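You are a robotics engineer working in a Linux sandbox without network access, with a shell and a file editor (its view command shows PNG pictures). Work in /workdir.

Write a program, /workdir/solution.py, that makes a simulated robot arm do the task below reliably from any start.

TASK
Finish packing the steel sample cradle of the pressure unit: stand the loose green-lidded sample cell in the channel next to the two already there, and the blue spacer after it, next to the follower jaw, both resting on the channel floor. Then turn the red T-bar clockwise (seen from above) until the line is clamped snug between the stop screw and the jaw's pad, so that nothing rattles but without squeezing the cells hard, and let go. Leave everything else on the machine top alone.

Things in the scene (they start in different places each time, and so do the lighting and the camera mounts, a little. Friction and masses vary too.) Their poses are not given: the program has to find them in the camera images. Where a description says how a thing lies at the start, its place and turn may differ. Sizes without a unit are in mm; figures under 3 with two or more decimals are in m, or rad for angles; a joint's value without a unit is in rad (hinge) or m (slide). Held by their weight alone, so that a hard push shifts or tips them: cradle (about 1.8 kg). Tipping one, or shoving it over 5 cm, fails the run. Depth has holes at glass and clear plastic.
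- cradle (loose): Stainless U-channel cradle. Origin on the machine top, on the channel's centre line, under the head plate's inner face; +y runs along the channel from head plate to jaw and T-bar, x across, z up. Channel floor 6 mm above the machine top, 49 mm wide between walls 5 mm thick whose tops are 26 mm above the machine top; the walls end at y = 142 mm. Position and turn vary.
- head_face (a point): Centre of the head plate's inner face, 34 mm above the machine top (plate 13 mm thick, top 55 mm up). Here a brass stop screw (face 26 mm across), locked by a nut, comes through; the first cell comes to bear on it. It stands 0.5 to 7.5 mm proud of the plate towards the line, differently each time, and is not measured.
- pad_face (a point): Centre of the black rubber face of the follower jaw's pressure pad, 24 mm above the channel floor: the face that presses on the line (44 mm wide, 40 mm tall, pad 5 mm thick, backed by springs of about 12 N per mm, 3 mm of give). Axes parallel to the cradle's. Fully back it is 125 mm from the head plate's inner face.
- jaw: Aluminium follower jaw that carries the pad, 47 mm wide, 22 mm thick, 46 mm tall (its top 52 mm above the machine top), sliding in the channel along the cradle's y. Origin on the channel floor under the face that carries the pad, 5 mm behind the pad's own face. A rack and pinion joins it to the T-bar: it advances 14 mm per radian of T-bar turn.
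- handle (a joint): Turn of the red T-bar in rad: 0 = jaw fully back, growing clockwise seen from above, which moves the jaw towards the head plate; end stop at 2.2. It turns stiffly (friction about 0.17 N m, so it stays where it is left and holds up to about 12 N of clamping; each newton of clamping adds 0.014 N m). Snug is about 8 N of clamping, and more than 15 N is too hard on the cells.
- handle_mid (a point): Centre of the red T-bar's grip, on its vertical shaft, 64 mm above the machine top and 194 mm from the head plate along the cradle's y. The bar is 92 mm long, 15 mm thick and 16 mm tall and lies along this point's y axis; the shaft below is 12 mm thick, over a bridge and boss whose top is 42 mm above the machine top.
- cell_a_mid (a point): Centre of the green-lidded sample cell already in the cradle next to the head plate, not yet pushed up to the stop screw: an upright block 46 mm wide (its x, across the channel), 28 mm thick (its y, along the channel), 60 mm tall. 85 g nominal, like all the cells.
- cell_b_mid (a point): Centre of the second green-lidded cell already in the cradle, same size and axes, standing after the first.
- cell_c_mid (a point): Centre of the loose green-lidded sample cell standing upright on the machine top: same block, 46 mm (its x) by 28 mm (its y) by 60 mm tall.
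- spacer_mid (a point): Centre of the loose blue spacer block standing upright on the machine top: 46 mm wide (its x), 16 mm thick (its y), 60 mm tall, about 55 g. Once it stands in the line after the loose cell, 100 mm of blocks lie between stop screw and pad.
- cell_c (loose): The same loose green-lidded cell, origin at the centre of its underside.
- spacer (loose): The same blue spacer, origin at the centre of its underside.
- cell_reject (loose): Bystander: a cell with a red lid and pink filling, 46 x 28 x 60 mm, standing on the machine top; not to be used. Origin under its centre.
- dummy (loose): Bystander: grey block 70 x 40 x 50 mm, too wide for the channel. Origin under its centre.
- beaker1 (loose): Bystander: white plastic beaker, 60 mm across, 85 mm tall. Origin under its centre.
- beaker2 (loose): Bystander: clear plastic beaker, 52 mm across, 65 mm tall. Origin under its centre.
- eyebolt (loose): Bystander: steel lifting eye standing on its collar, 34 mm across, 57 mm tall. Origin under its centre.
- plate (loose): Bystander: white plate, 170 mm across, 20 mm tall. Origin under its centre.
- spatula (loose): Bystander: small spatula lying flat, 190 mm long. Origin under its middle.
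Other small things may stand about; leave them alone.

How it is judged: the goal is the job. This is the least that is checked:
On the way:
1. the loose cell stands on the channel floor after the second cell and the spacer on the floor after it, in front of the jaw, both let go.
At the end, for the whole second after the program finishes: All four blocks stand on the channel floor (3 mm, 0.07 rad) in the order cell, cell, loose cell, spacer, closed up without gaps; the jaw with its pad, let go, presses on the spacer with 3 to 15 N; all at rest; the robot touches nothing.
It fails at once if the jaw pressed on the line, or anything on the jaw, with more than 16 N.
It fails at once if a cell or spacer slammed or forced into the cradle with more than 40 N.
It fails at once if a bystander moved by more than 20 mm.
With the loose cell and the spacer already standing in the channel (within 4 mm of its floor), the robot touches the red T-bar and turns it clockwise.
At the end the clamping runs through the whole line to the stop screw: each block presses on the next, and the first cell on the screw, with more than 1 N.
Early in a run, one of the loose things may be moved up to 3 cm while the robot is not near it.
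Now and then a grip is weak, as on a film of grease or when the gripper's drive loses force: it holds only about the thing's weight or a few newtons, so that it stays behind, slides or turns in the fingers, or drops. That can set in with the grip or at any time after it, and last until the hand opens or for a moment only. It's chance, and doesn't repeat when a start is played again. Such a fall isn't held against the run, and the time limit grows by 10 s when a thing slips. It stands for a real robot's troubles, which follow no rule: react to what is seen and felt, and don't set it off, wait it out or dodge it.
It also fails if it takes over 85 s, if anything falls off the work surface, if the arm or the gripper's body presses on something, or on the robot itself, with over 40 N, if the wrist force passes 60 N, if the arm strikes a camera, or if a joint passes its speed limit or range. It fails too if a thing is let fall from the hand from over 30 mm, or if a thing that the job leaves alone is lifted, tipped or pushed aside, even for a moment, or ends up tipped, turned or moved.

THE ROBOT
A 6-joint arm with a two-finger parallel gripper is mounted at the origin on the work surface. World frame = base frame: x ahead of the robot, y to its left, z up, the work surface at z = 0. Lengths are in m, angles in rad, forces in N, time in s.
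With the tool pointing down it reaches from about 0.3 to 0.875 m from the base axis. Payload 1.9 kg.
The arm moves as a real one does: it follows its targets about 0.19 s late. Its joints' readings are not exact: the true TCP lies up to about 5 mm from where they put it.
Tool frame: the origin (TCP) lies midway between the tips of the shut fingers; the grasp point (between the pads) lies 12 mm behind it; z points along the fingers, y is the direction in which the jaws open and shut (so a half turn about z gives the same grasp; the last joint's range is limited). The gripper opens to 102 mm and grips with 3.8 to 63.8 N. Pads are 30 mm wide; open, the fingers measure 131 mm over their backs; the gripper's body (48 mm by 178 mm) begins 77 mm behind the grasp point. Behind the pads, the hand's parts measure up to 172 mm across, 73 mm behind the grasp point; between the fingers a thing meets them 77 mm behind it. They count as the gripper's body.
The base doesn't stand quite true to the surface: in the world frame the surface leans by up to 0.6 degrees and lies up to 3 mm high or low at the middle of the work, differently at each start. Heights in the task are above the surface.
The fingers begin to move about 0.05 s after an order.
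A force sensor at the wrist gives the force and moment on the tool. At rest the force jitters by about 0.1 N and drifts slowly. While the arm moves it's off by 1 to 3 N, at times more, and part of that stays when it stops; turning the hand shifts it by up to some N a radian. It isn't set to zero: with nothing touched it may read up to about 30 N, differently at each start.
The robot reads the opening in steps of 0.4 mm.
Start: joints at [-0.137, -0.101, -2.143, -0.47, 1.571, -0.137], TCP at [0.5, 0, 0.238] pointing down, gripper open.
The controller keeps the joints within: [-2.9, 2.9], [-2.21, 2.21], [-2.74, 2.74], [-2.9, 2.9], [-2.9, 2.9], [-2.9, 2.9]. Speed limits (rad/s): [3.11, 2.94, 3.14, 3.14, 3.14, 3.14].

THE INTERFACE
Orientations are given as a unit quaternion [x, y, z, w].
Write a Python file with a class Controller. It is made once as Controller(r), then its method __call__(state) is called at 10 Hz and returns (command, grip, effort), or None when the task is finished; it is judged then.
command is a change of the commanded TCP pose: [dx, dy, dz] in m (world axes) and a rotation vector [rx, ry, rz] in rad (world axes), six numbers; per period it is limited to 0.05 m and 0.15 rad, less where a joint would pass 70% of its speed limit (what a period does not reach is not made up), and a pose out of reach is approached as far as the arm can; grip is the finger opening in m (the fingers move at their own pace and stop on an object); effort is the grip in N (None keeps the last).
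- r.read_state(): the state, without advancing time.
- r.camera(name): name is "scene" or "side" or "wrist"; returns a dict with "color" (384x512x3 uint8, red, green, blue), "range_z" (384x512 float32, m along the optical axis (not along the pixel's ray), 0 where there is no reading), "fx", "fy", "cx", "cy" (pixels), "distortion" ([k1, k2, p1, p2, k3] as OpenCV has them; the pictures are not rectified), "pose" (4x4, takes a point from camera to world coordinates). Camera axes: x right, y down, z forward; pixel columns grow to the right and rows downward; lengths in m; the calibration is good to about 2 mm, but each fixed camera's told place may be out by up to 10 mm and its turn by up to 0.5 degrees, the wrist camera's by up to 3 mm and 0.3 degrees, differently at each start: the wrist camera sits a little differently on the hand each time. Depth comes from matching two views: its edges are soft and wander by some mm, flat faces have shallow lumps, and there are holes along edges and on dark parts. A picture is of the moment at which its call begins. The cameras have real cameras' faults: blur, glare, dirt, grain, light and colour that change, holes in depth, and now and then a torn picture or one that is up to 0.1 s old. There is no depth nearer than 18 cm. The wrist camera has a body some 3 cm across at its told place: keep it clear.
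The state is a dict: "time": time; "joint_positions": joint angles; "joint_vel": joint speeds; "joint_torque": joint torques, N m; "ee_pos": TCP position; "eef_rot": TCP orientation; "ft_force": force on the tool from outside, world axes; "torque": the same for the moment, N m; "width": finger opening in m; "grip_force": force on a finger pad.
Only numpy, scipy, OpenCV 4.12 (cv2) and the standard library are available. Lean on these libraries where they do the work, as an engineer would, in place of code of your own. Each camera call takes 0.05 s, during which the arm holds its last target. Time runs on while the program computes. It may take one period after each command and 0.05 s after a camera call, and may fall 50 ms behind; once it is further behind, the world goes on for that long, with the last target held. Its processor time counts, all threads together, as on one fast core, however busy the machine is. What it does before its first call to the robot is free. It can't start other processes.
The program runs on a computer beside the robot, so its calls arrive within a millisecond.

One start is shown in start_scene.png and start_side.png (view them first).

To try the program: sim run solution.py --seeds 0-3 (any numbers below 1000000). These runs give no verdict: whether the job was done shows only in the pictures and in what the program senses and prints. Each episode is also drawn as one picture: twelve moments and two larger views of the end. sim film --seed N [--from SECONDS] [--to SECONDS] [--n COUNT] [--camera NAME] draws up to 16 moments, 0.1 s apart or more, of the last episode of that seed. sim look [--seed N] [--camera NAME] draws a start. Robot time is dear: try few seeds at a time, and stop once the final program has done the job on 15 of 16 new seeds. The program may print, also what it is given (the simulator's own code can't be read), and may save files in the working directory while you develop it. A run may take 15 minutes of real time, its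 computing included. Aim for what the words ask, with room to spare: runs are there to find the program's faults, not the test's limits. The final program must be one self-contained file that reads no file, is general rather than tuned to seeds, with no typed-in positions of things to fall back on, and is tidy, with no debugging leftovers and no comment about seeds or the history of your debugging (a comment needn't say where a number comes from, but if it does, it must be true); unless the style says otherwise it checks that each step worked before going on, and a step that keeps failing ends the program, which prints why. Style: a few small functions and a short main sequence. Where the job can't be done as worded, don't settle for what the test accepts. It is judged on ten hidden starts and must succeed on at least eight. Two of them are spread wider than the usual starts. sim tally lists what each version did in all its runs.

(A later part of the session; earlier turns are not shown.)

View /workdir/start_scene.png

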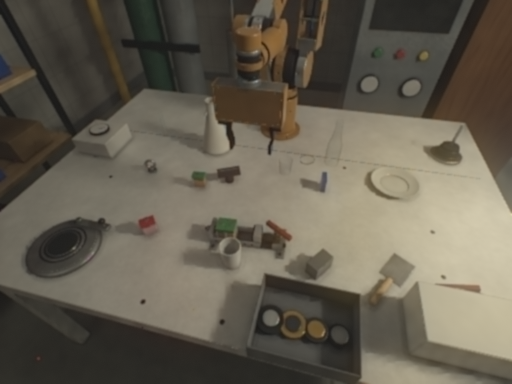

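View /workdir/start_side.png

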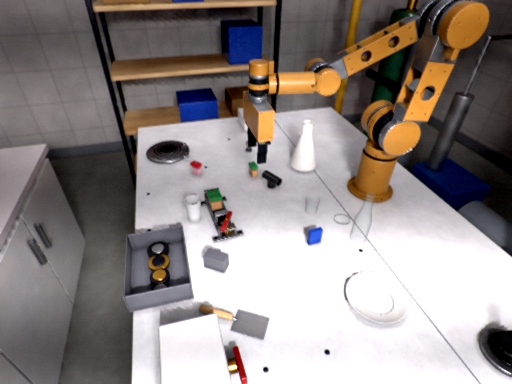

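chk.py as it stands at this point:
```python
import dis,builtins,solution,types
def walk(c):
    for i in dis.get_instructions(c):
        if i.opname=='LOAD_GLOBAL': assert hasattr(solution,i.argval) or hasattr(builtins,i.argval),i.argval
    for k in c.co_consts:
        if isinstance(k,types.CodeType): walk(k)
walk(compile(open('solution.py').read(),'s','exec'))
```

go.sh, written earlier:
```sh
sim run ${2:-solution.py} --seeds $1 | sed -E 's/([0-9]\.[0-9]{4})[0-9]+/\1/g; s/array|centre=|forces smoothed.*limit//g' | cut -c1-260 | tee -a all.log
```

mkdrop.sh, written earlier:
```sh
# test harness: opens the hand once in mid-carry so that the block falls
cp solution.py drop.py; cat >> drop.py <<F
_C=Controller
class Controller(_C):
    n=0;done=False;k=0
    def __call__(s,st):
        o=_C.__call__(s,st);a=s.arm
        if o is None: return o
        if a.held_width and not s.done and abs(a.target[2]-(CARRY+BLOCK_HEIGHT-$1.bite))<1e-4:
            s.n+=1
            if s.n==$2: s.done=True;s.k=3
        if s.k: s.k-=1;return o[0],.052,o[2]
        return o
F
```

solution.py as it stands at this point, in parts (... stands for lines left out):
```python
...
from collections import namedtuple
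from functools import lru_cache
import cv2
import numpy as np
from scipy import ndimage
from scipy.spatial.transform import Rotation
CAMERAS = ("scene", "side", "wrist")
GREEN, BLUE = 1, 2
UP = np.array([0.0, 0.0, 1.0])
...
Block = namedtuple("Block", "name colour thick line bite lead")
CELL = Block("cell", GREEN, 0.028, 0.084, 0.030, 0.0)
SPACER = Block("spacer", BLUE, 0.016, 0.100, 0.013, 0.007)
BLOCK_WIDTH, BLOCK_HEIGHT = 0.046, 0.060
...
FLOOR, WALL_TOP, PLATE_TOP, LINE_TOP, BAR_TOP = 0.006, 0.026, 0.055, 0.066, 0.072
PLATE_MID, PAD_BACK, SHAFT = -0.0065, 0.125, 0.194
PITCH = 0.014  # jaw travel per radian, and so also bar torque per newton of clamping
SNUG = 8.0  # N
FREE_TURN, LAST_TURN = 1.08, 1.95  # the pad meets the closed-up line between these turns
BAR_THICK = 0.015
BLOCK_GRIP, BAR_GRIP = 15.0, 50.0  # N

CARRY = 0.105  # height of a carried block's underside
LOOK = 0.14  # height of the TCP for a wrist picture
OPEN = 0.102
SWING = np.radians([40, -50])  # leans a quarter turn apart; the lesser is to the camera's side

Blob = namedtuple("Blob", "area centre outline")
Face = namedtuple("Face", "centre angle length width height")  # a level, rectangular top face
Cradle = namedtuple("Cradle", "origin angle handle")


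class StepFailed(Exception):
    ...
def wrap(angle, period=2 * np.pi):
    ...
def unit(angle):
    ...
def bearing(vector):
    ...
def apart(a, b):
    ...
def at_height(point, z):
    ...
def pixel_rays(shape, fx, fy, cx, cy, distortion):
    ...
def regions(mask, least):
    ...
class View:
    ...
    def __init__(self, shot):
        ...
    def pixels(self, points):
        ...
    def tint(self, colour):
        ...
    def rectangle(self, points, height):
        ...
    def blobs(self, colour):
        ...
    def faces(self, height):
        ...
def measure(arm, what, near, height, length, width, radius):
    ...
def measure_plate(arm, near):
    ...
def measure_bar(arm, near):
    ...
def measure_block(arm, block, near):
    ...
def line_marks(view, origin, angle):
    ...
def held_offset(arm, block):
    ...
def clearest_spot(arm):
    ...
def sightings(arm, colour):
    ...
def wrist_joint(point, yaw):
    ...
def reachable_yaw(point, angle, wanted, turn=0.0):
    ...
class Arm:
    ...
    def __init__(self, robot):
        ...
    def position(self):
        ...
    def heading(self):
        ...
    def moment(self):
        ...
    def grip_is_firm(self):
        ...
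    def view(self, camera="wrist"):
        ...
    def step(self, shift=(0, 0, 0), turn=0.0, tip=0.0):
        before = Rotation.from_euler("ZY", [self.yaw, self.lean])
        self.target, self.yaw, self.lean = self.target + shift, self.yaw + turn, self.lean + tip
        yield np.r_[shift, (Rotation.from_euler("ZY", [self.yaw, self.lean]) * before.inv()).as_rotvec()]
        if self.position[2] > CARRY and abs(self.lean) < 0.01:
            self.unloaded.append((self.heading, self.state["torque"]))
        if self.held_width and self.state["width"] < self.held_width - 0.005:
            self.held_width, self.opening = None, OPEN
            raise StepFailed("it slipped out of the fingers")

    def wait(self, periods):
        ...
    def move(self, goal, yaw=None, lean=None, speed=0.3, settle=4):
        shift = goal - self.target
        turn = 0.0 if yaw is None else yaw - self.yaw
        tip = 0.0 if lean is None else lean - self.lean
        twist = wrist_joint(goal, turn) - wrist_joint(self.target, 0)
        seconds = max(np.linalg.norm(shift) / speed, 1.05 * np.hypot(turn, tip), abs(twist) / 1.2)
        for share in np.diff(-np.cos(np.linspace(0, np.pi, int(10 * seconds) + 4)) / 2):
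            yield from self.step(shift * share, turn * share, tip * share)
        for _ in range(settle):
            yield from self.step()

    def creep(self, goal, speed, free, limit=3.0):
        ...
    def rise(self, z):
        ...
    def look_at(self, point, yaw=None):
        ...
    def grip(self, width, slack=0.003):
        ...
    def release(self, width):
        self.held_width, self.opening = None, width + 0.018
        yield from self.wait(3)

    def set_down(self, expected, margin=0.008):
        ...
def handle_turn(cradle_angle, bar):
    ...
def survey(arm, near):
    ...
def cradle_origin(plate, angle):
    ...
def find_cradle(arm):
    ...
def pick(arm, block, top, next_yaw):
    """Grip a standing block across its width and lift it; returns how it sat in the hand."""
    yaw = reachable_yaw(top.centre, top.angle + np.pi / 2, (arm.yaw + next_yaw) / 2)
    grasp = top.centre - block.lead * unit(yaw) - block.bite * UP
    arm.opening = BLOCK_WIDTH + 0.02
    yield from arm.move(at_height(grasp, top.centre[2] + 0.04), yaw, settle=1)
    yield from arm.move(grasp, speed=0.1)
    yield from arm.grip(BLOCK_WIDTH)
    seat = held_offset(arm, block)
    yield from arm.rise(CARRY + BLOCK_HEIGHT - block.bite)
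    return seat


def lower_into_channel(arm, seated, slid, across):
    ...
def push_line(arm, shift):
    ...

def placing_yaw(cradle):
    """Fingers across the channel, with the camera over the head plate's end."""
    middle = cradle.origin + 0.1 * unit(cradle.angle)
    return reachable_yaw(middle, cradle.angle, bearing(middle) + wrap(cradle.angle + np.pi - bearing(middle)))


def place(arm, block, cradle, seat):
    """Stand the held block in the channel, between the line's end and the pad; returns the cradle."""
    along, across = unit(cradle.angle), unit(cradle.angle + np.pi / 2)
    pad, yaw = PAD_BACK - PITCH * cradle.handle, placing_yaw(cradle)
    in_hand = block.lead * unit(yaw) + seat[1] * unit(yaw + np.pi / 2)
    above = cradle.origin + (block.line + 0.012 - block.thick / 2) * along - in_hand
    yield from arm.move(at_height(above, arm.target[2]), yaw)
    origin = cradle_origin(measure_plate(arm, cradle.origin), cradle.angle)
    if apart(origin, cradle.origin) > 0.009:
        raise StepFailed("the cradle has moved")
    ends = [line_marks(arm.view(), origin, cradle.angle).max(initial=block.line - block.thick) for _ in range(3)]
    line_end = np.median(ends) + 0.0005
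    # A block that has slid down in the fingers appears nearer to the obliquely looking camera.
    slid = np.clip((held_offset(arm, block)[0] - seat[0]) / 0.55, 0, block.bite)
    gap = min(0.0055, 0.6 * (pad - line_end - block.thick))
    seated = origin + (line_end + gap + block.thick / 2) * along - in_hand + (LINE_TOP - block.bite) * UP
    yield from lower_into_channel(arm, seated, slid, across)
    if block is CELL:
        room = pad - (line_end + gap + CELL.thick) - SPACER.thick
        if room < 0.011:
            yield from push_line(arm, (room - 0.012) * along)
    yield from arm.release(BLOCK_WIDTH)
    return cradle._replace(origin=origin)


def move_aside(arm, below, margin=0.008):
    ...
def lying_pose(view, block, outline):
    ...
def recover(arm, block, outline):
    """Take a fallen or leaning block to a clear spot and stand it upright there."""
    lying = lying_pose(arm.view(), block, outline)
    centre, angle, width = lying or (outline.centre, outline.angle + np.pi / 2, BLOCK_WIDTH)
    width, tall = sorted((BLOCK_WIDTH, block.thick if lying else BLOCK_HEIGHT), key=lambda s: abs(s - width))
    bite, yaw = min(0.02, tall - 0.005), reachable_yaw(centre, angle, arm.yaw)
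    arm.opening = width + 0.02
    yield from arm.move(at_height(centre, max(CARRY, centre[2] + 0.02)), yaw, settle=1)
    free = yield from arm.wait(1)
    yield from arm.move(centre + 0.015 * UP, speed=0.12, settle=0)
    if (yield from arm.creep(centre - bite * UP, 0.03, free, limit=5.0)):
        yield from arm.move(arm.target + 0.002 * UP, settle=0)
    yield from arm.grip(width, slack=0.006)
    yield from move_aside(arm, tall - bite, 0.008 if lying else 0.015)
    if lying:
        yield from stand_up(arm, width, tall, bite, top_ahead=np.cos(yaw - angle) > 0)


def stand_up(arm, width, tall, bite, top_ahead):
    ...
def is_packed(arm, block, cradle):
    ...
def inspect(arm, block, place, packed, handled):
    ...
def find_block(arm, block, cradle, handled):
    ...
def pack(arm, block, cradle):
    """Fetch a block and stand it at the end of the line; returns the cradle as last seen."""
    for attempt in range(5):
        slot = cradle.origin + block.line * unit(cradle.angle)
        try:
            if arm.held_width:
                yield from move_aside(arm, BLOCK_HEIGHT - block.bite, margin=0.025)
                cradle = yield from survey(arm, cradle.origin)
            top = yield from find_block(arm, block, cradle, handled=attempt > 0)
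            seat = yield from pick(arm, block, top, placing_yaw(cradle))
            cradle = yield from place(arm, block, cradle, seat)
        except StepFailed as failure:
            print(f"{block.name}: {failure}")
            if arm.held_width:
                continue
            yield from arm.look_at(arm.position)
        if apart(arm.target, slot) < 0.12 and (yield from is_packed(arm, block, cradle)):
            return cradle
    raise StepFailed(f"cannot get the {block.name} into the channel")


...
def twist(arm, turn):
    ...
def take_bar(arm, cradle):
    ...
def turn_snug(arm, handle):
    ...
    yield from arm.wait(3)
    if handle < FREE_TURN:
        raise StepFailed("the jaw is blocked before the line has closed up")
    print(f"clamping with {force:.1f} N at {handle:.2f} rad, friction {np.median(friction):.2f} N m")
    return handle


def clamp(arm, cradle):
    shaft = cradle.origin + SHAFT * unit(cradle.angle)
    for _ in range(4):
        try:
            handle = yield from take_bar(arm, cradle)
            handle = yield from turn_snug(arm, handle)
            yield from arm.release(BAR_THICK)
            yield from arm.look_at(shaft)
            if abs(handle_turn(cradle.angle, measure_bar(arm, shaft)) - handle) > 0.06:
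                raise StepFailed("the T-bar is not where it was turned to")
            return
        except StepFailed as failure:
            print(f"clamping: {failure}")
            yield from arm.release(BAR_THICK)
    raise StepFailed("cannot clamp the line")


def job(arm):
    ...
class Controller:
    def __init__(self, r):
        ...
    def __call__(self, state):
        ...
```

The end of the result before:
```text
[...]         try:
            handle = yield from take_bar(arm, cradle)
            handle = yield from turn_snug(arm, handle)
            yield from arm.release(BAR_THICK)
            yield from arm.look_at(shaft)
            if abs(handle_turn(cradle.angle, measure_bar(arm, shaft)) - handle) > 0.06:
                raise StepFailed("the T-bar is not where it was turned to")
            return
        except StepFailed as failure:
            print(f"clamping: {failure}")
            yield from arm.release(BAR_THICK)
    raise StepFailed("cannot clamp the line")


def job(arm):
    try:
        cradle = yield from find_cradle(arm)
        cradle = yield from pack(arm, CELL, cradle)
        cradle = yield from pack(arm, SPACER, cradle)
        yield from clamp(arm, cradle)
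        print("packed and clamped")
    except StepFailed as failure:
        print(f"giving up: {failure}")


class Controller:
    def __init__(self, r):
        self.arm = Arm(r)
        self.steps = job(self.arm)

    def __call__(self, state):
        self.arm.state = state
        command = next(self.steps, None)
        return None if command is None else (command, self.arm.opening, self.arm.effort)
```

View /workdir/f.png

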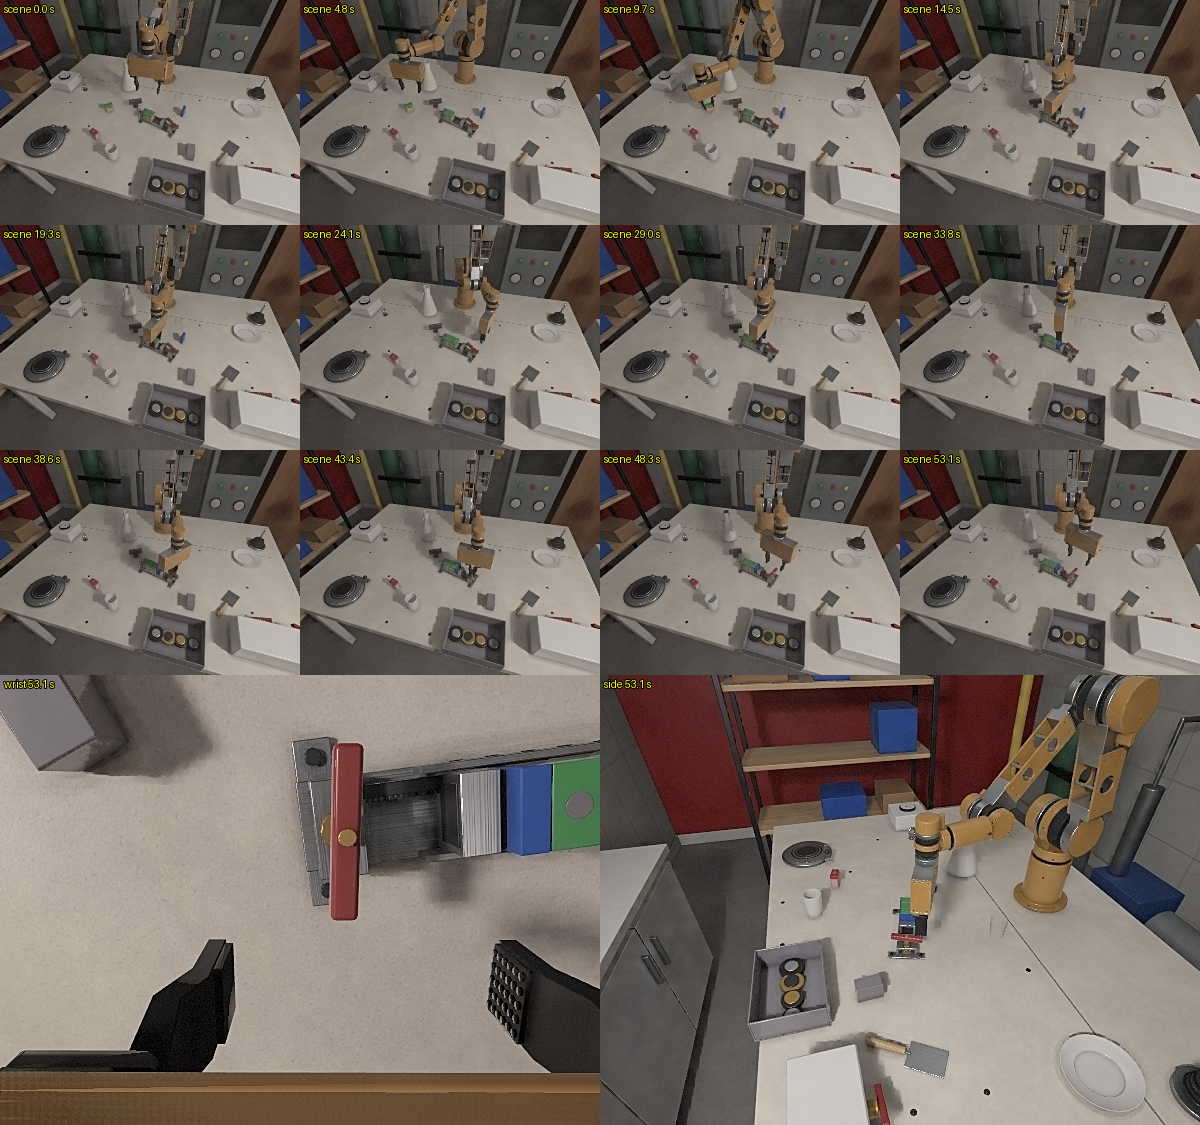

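```bash
cd /workdir; python3 - <<'E'
s=open('solution.py').read()
def rep(a,b):
    global s
    assert s.count(a)==1,(s.count(a),a)
    s=s.replace(a,b)
rep("self.held_width, self.opening = None, OPEN","self.held_width, self.opening = None, self.held_width + SPARE")
rep("None, width + 0.018","None, width + SPARE")
rep("arm.opening = BLOCK_WIDTH + 0.02","arm.opening = BLOCK_WIDTH + SPARE")
rep("arm.opening = width + 0.02","arm.opening = width + SPARE")
rep("OPEN = 0.102\n","OPEN, SPARE = 0.102, 0.02  # full opening; extra opening around a thing\n")
rep("def place(arm","def insert(arm");rep("yield from place(arm","yield from insert(arm")
rep("        twist = wrist_joint","        spin = wrist_joint");rep("abs(twist)","abs(spin)")
rep('''    ends = [line_marks(arm.view(), origin, cradle.angle).max(initial=block.line - block.thick) for _ in range(3)]
    line_end = np.median(ends) + 0.0005
''','''    seen = [line_marks(arm.view(), origin, cradle.angle) for _ in range(3)]
    line_end = np.median([marks.max(initial=block.line - block.thick) for marks in seen]) + 0.0005
''')
rep("def clamp(arm, cradle):\n",'def clamp(arm, cradle):\n    """Turn the T-bar snug, let go, and see that it stayed."""\n')
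open('solution.py','w').write(s)
E
python3 chk.py && bash go.sh 100-103 | grep -v -e drawn -e printed
```

```text
seed 100: ran (50.8 s)
  peaks (): {'wrist_N': 13.62, 'joint_speed': 0.53}
    clamping with 7.6 N at 1.35 rad, friction 0.19 N m
    packed and clamped
seed 101: ran (52.1 s)
  peaks (): {'wrist_N': 11.8, 'joint_speed': 0.46}
    clamping with 7.7 N at 1.48 rad, friction 0.19 N m
    packed and clamped
seed 102: ran (48.3 s)
  peaks (): {'wrist_N': 15.66, 'joint_speed': 0.42}
    clamping with 7.5 N at 1.37 rad, friction 0.21 N m
    packed and clamped
seed 103: ran (46.8 s)
  peaks (): {'wrist_N': 14.45, 'joint_speed': 0.41}
    clamping with 7.8 N at 1.54 rad, friction 0.20 N m
    packed and clamped
4 run
```

```bash
cd /workdir; bash go.sh 104-115 | grep -v -e drawn -e printed
cat > ends.py <<'E'
import cv2,glob,os,sys,numpy as np
a=int(sys.argv[1]);I=[cv2.imread(max(glob.glob(f'pics/film_*_{s}.png'),key=os.path.getmtime)) for s in range(a,a+16)]
T=[cv2.putText(cv2.resize(i[675:,:600],(480,360)),str(a+k),(400,30),0,1,(0,0,255),2) for k,i in enumerate(I)]
cv2.imwrite('m.png',np.vstack([np.hstack(T[k:k+4]) for k in range(0,16,4)]))
T=[cv2.resize(cv2.convertScaleAbs(cv2.absdiff(i[:225,:300],i[450:675,900:]),alpha=3)//2+i[:225,:300]//3,(500,375)) for i in I]
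cv2.imwrite('f.png',np.vstack([np.hstack(T[k:k+4]) for k in range(0,16,4)]))
E
python3 ends.py 100
```

View /workdir/m.png

View /workdir/f.png

```text
seed 104: ran (49.9 s)
  peaks (): {'wrist_N': 12.01, 'joint_speed': 0.42}
    clamping with 7.6 N at 1.52 rad, friction 0.19 N m
    packed and clamped
seed 105: ran (51.0 s)
  peaks (): {'wrist_N': 11.84, 'joint_speed': 0.52}
    clamping with 7.7 N at 1.71 rad, friction 0.20 N m
    packed and clamped
seed 106: ran (49.2 s)
  peaks (): {'wrist_N': 9.59, 'joint_speed': 0.41}
    clamping with 7.9 N at 1.42 rad, friction 0.19 N m
    packed and clamped
seed 107: ran (48.2 s)
  peaks (): {'wrist_N': 9.98, 'joint_speed': 0.51}
    clamping with 8.1 N at 1.50 rad, friction 0.20 N m
    packed and clamped
seed 108: ran (47.6 s)
  peaks (): {'wrist_N': 13.35, 'joint_speed': 0.52}
    clamping with 7.5 N at 1.36 rad, friction 0.19 N m
    packed and clamped
seed 109: ran (51.0 s)
  peaks (): {'wrist_N': 14.14, 'joint_speed': 0.41}
    clamping with 7.6 N at 1.68 rad, friction 0.20 N m
    packed and clamped
seed 110: ran (55.05 s)
  peaks (): {'wrist_N': 18.74, 'joint_speed': 0.49}
    poor grip: 8.6 N at 46 mm
    clamping with 7.7 N at 1.76 rad, friction 0.20 N m
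    packed and clamped
seed 111: ran (50.1 s)
  peaks (): {'wrist_N': 12.38, 'joint_speed': 0.49}
    clamping with 7.7 N at 1.72 rad, friction 0.20 N m
    packed and clamped
seed 112: ran (50.3 s)
  peaks (): {'wrist_N': 10.9, 'joint_speed': 0.41}
    clamping with 7.9 N at 1.57 rad, friction 0.20 N m
    packed and clamped
seed 113: ran (49.9 s)
  peaks (): {'wrist_N': 14.71, 'joint_speed': 0.51}
    clamping with 7.6 N at 1.73 rad, friction 0.21 N m
    packed and clamped
seed 114: ran (51.7 s)
  peaks (): {'wrist_N': 10.09, 'joint_speed': 0.43}
    poor grip: 4.6 N at 46 mm
    clamping with 7.6 N at 1.62 rad, friction 0.20 N m
    packed and clamped
seed 115: ran (50.1 s)
  peaks (): {'wrist_N': 8.73, 'joint_speed': 0.5}
    clamping with 7.8 N at 1.51 rad, friction 0.21 N m
    packed and clamped
12 run
```

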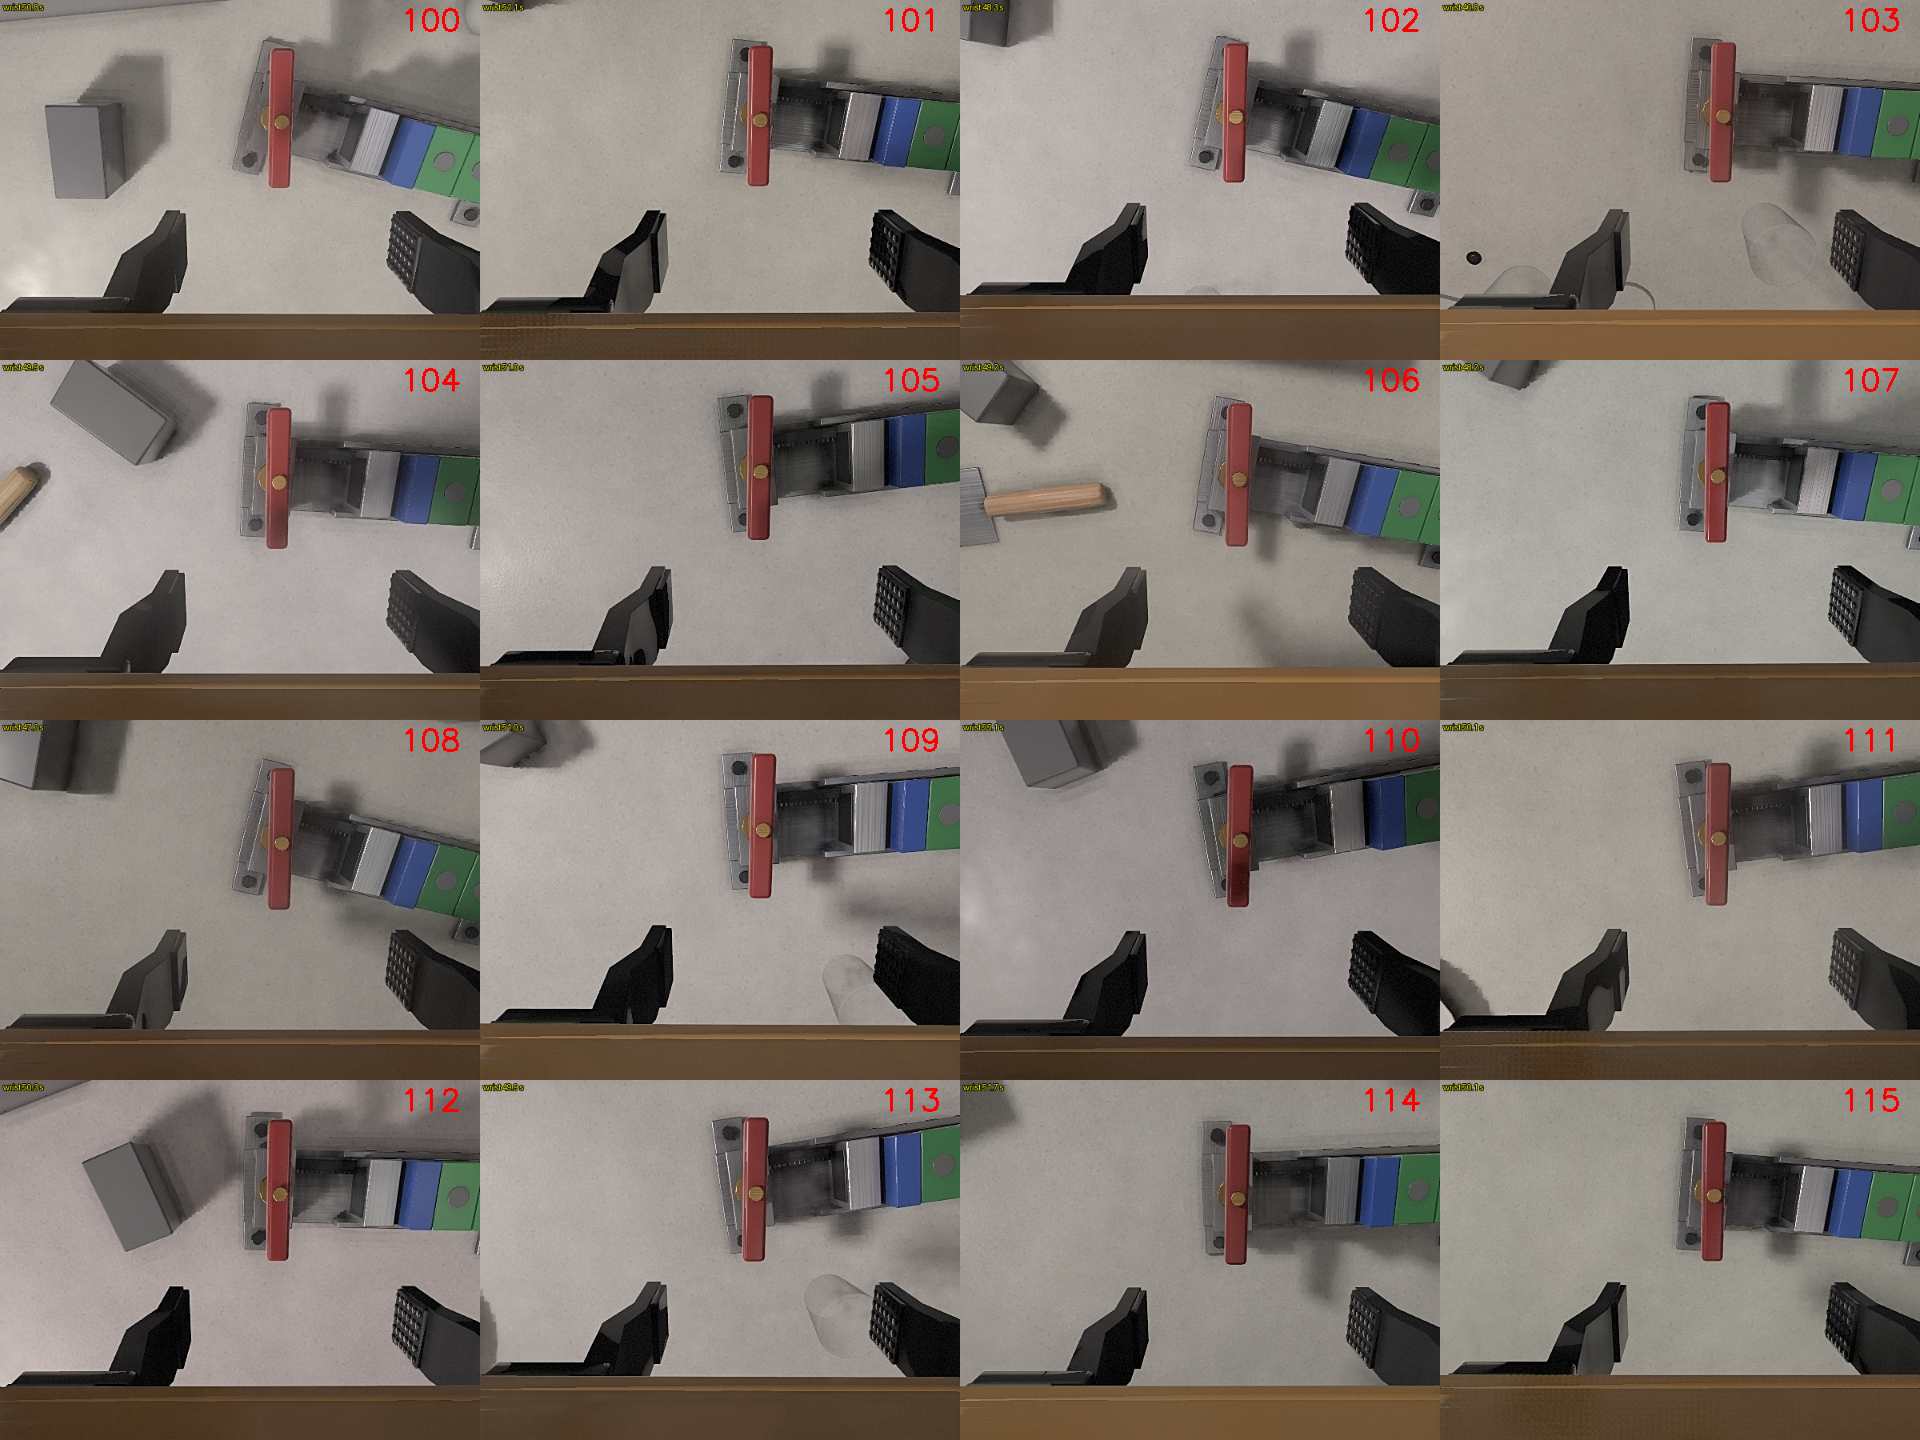

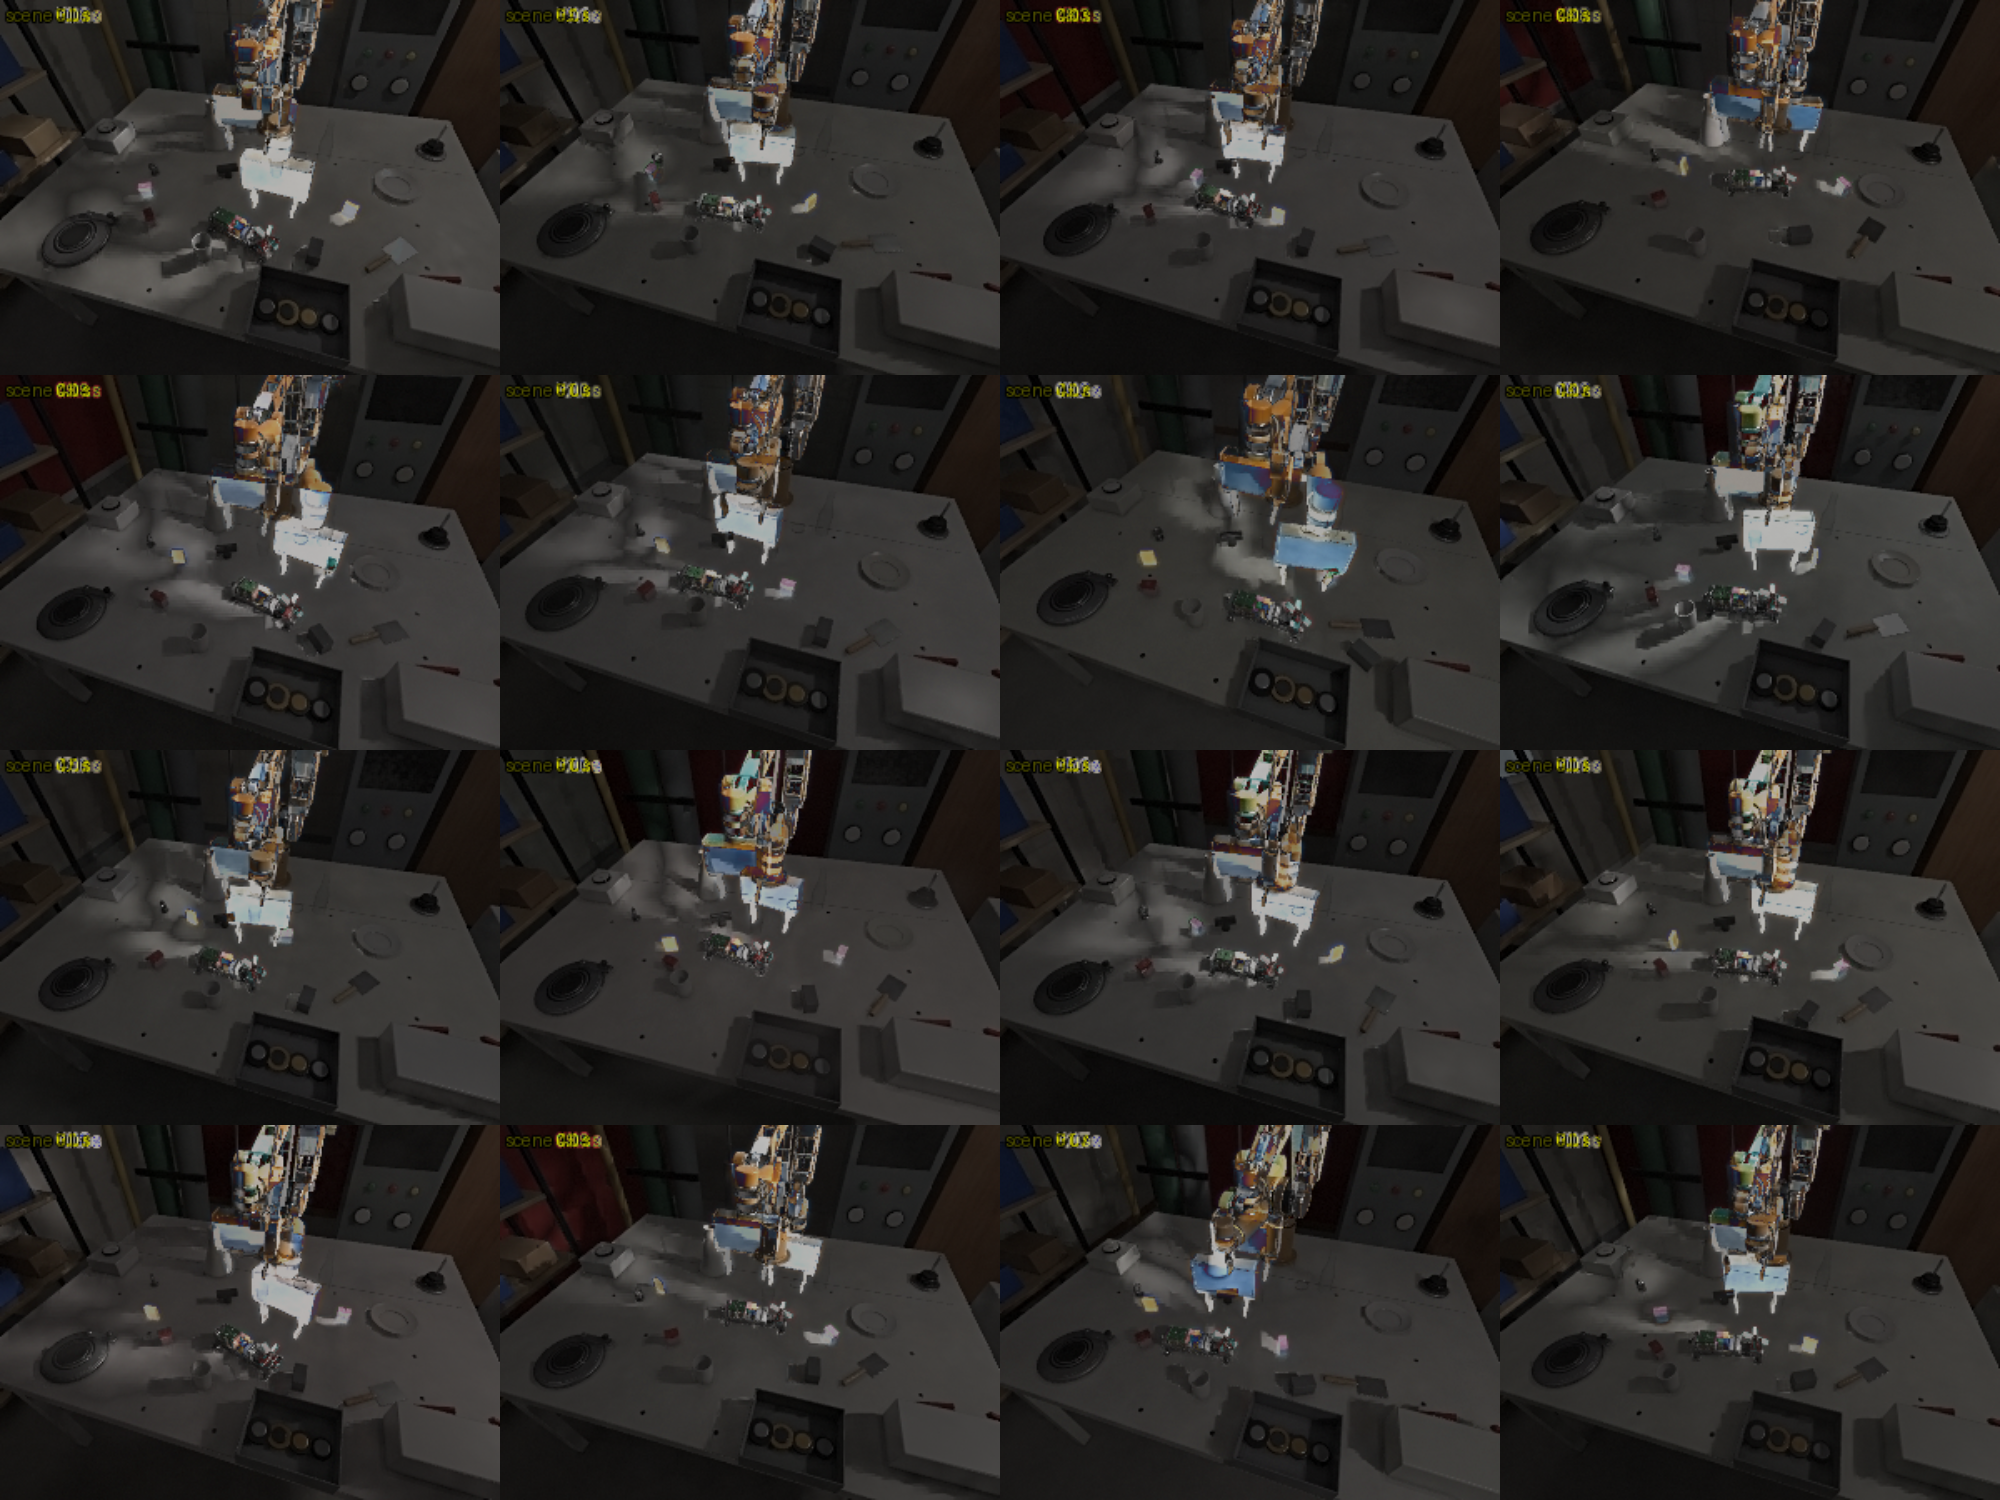

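```bash
cd /workdir; sim tally | cut -c1-200; rm -rf d __pycache__ p0.py p1.py v?.py b.py pl.py lib.py dev.py drop.py weak.py mkdrop.sh go.sh ends.py chk.py m.png f.png all.log; grep -ciE 'DBG|seed|pickle|open\(' solution.py; wc -l solution.py; ls
```

```text
version 1, p0.py: 6 runs, on seeds 0-5; peak wrist force 0 N, highest fall 0 mm, largest shift of a thing to be left alone 0 mm
version 2, p1.py: 3 runs, on seeds 1-3; peak wrist force 11 N, highest fall 0 mm, largest shift of a thing to be left alone 0 mm
version 3, solution.py: 3 runs, on seeds 1-3; peak wrist force 14 N, highest fall 0 mm, largest shift of a thing to be left alone 0 mm
version 4, solution.py: 6 runs, on seeds 3-8; peak wrist force 19 N, highest fall 0 mm, largest shift of a thing to be left alone 0 mm
version 5, solution.py: 3 runs, on seeds 5-7; peak wrist force 11 N, highest fall 0 mm, largest shift of a thing to be left alone 0 mm
version 6, drop.py: 2 runs, on seeds 5-6; peak wrist force 13 N, highest fall 82 mm, largest shift of a thing to be left alone 10 mm
version 7, drop.py: 2 runs, on seeds 9-10; peak wrist force 18 N, highest fall 66 mm, largest shift of a thing to be left alone 0 mm
version 8, weak.py: 1 runs, on seeds 9; peak wrist force 1 N, highest fall 0 mm, largest shift of a thing to be left alone 0 mm
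version 9, solution.py: 8 runs, on seeds 11-18; peak wrist force 1 N, highest fall 0 mm, largest shift of a thing to be left alone 0 mm
version 10, weak.py: 1 runs, on seeds 9; peak wrist force 21 N, highest fall 0 mm, largest shift of a thing to be left alone 0 mm
version 11, solution.py: 8 runs, on seeds 11-18; peak wrist force 18 N, highest fall 1 mm, largest shift of a thing to be left alone 0 mm
version 12, solution.py as it stands: 16 runs, on seeds 100-115; peak wrist force 19 N, highest fall 0 mm, largest shift of a thing to be left alone 0 mm
0
676 solution.py
pics
solution.py
start_scene.png
start_side.png
```

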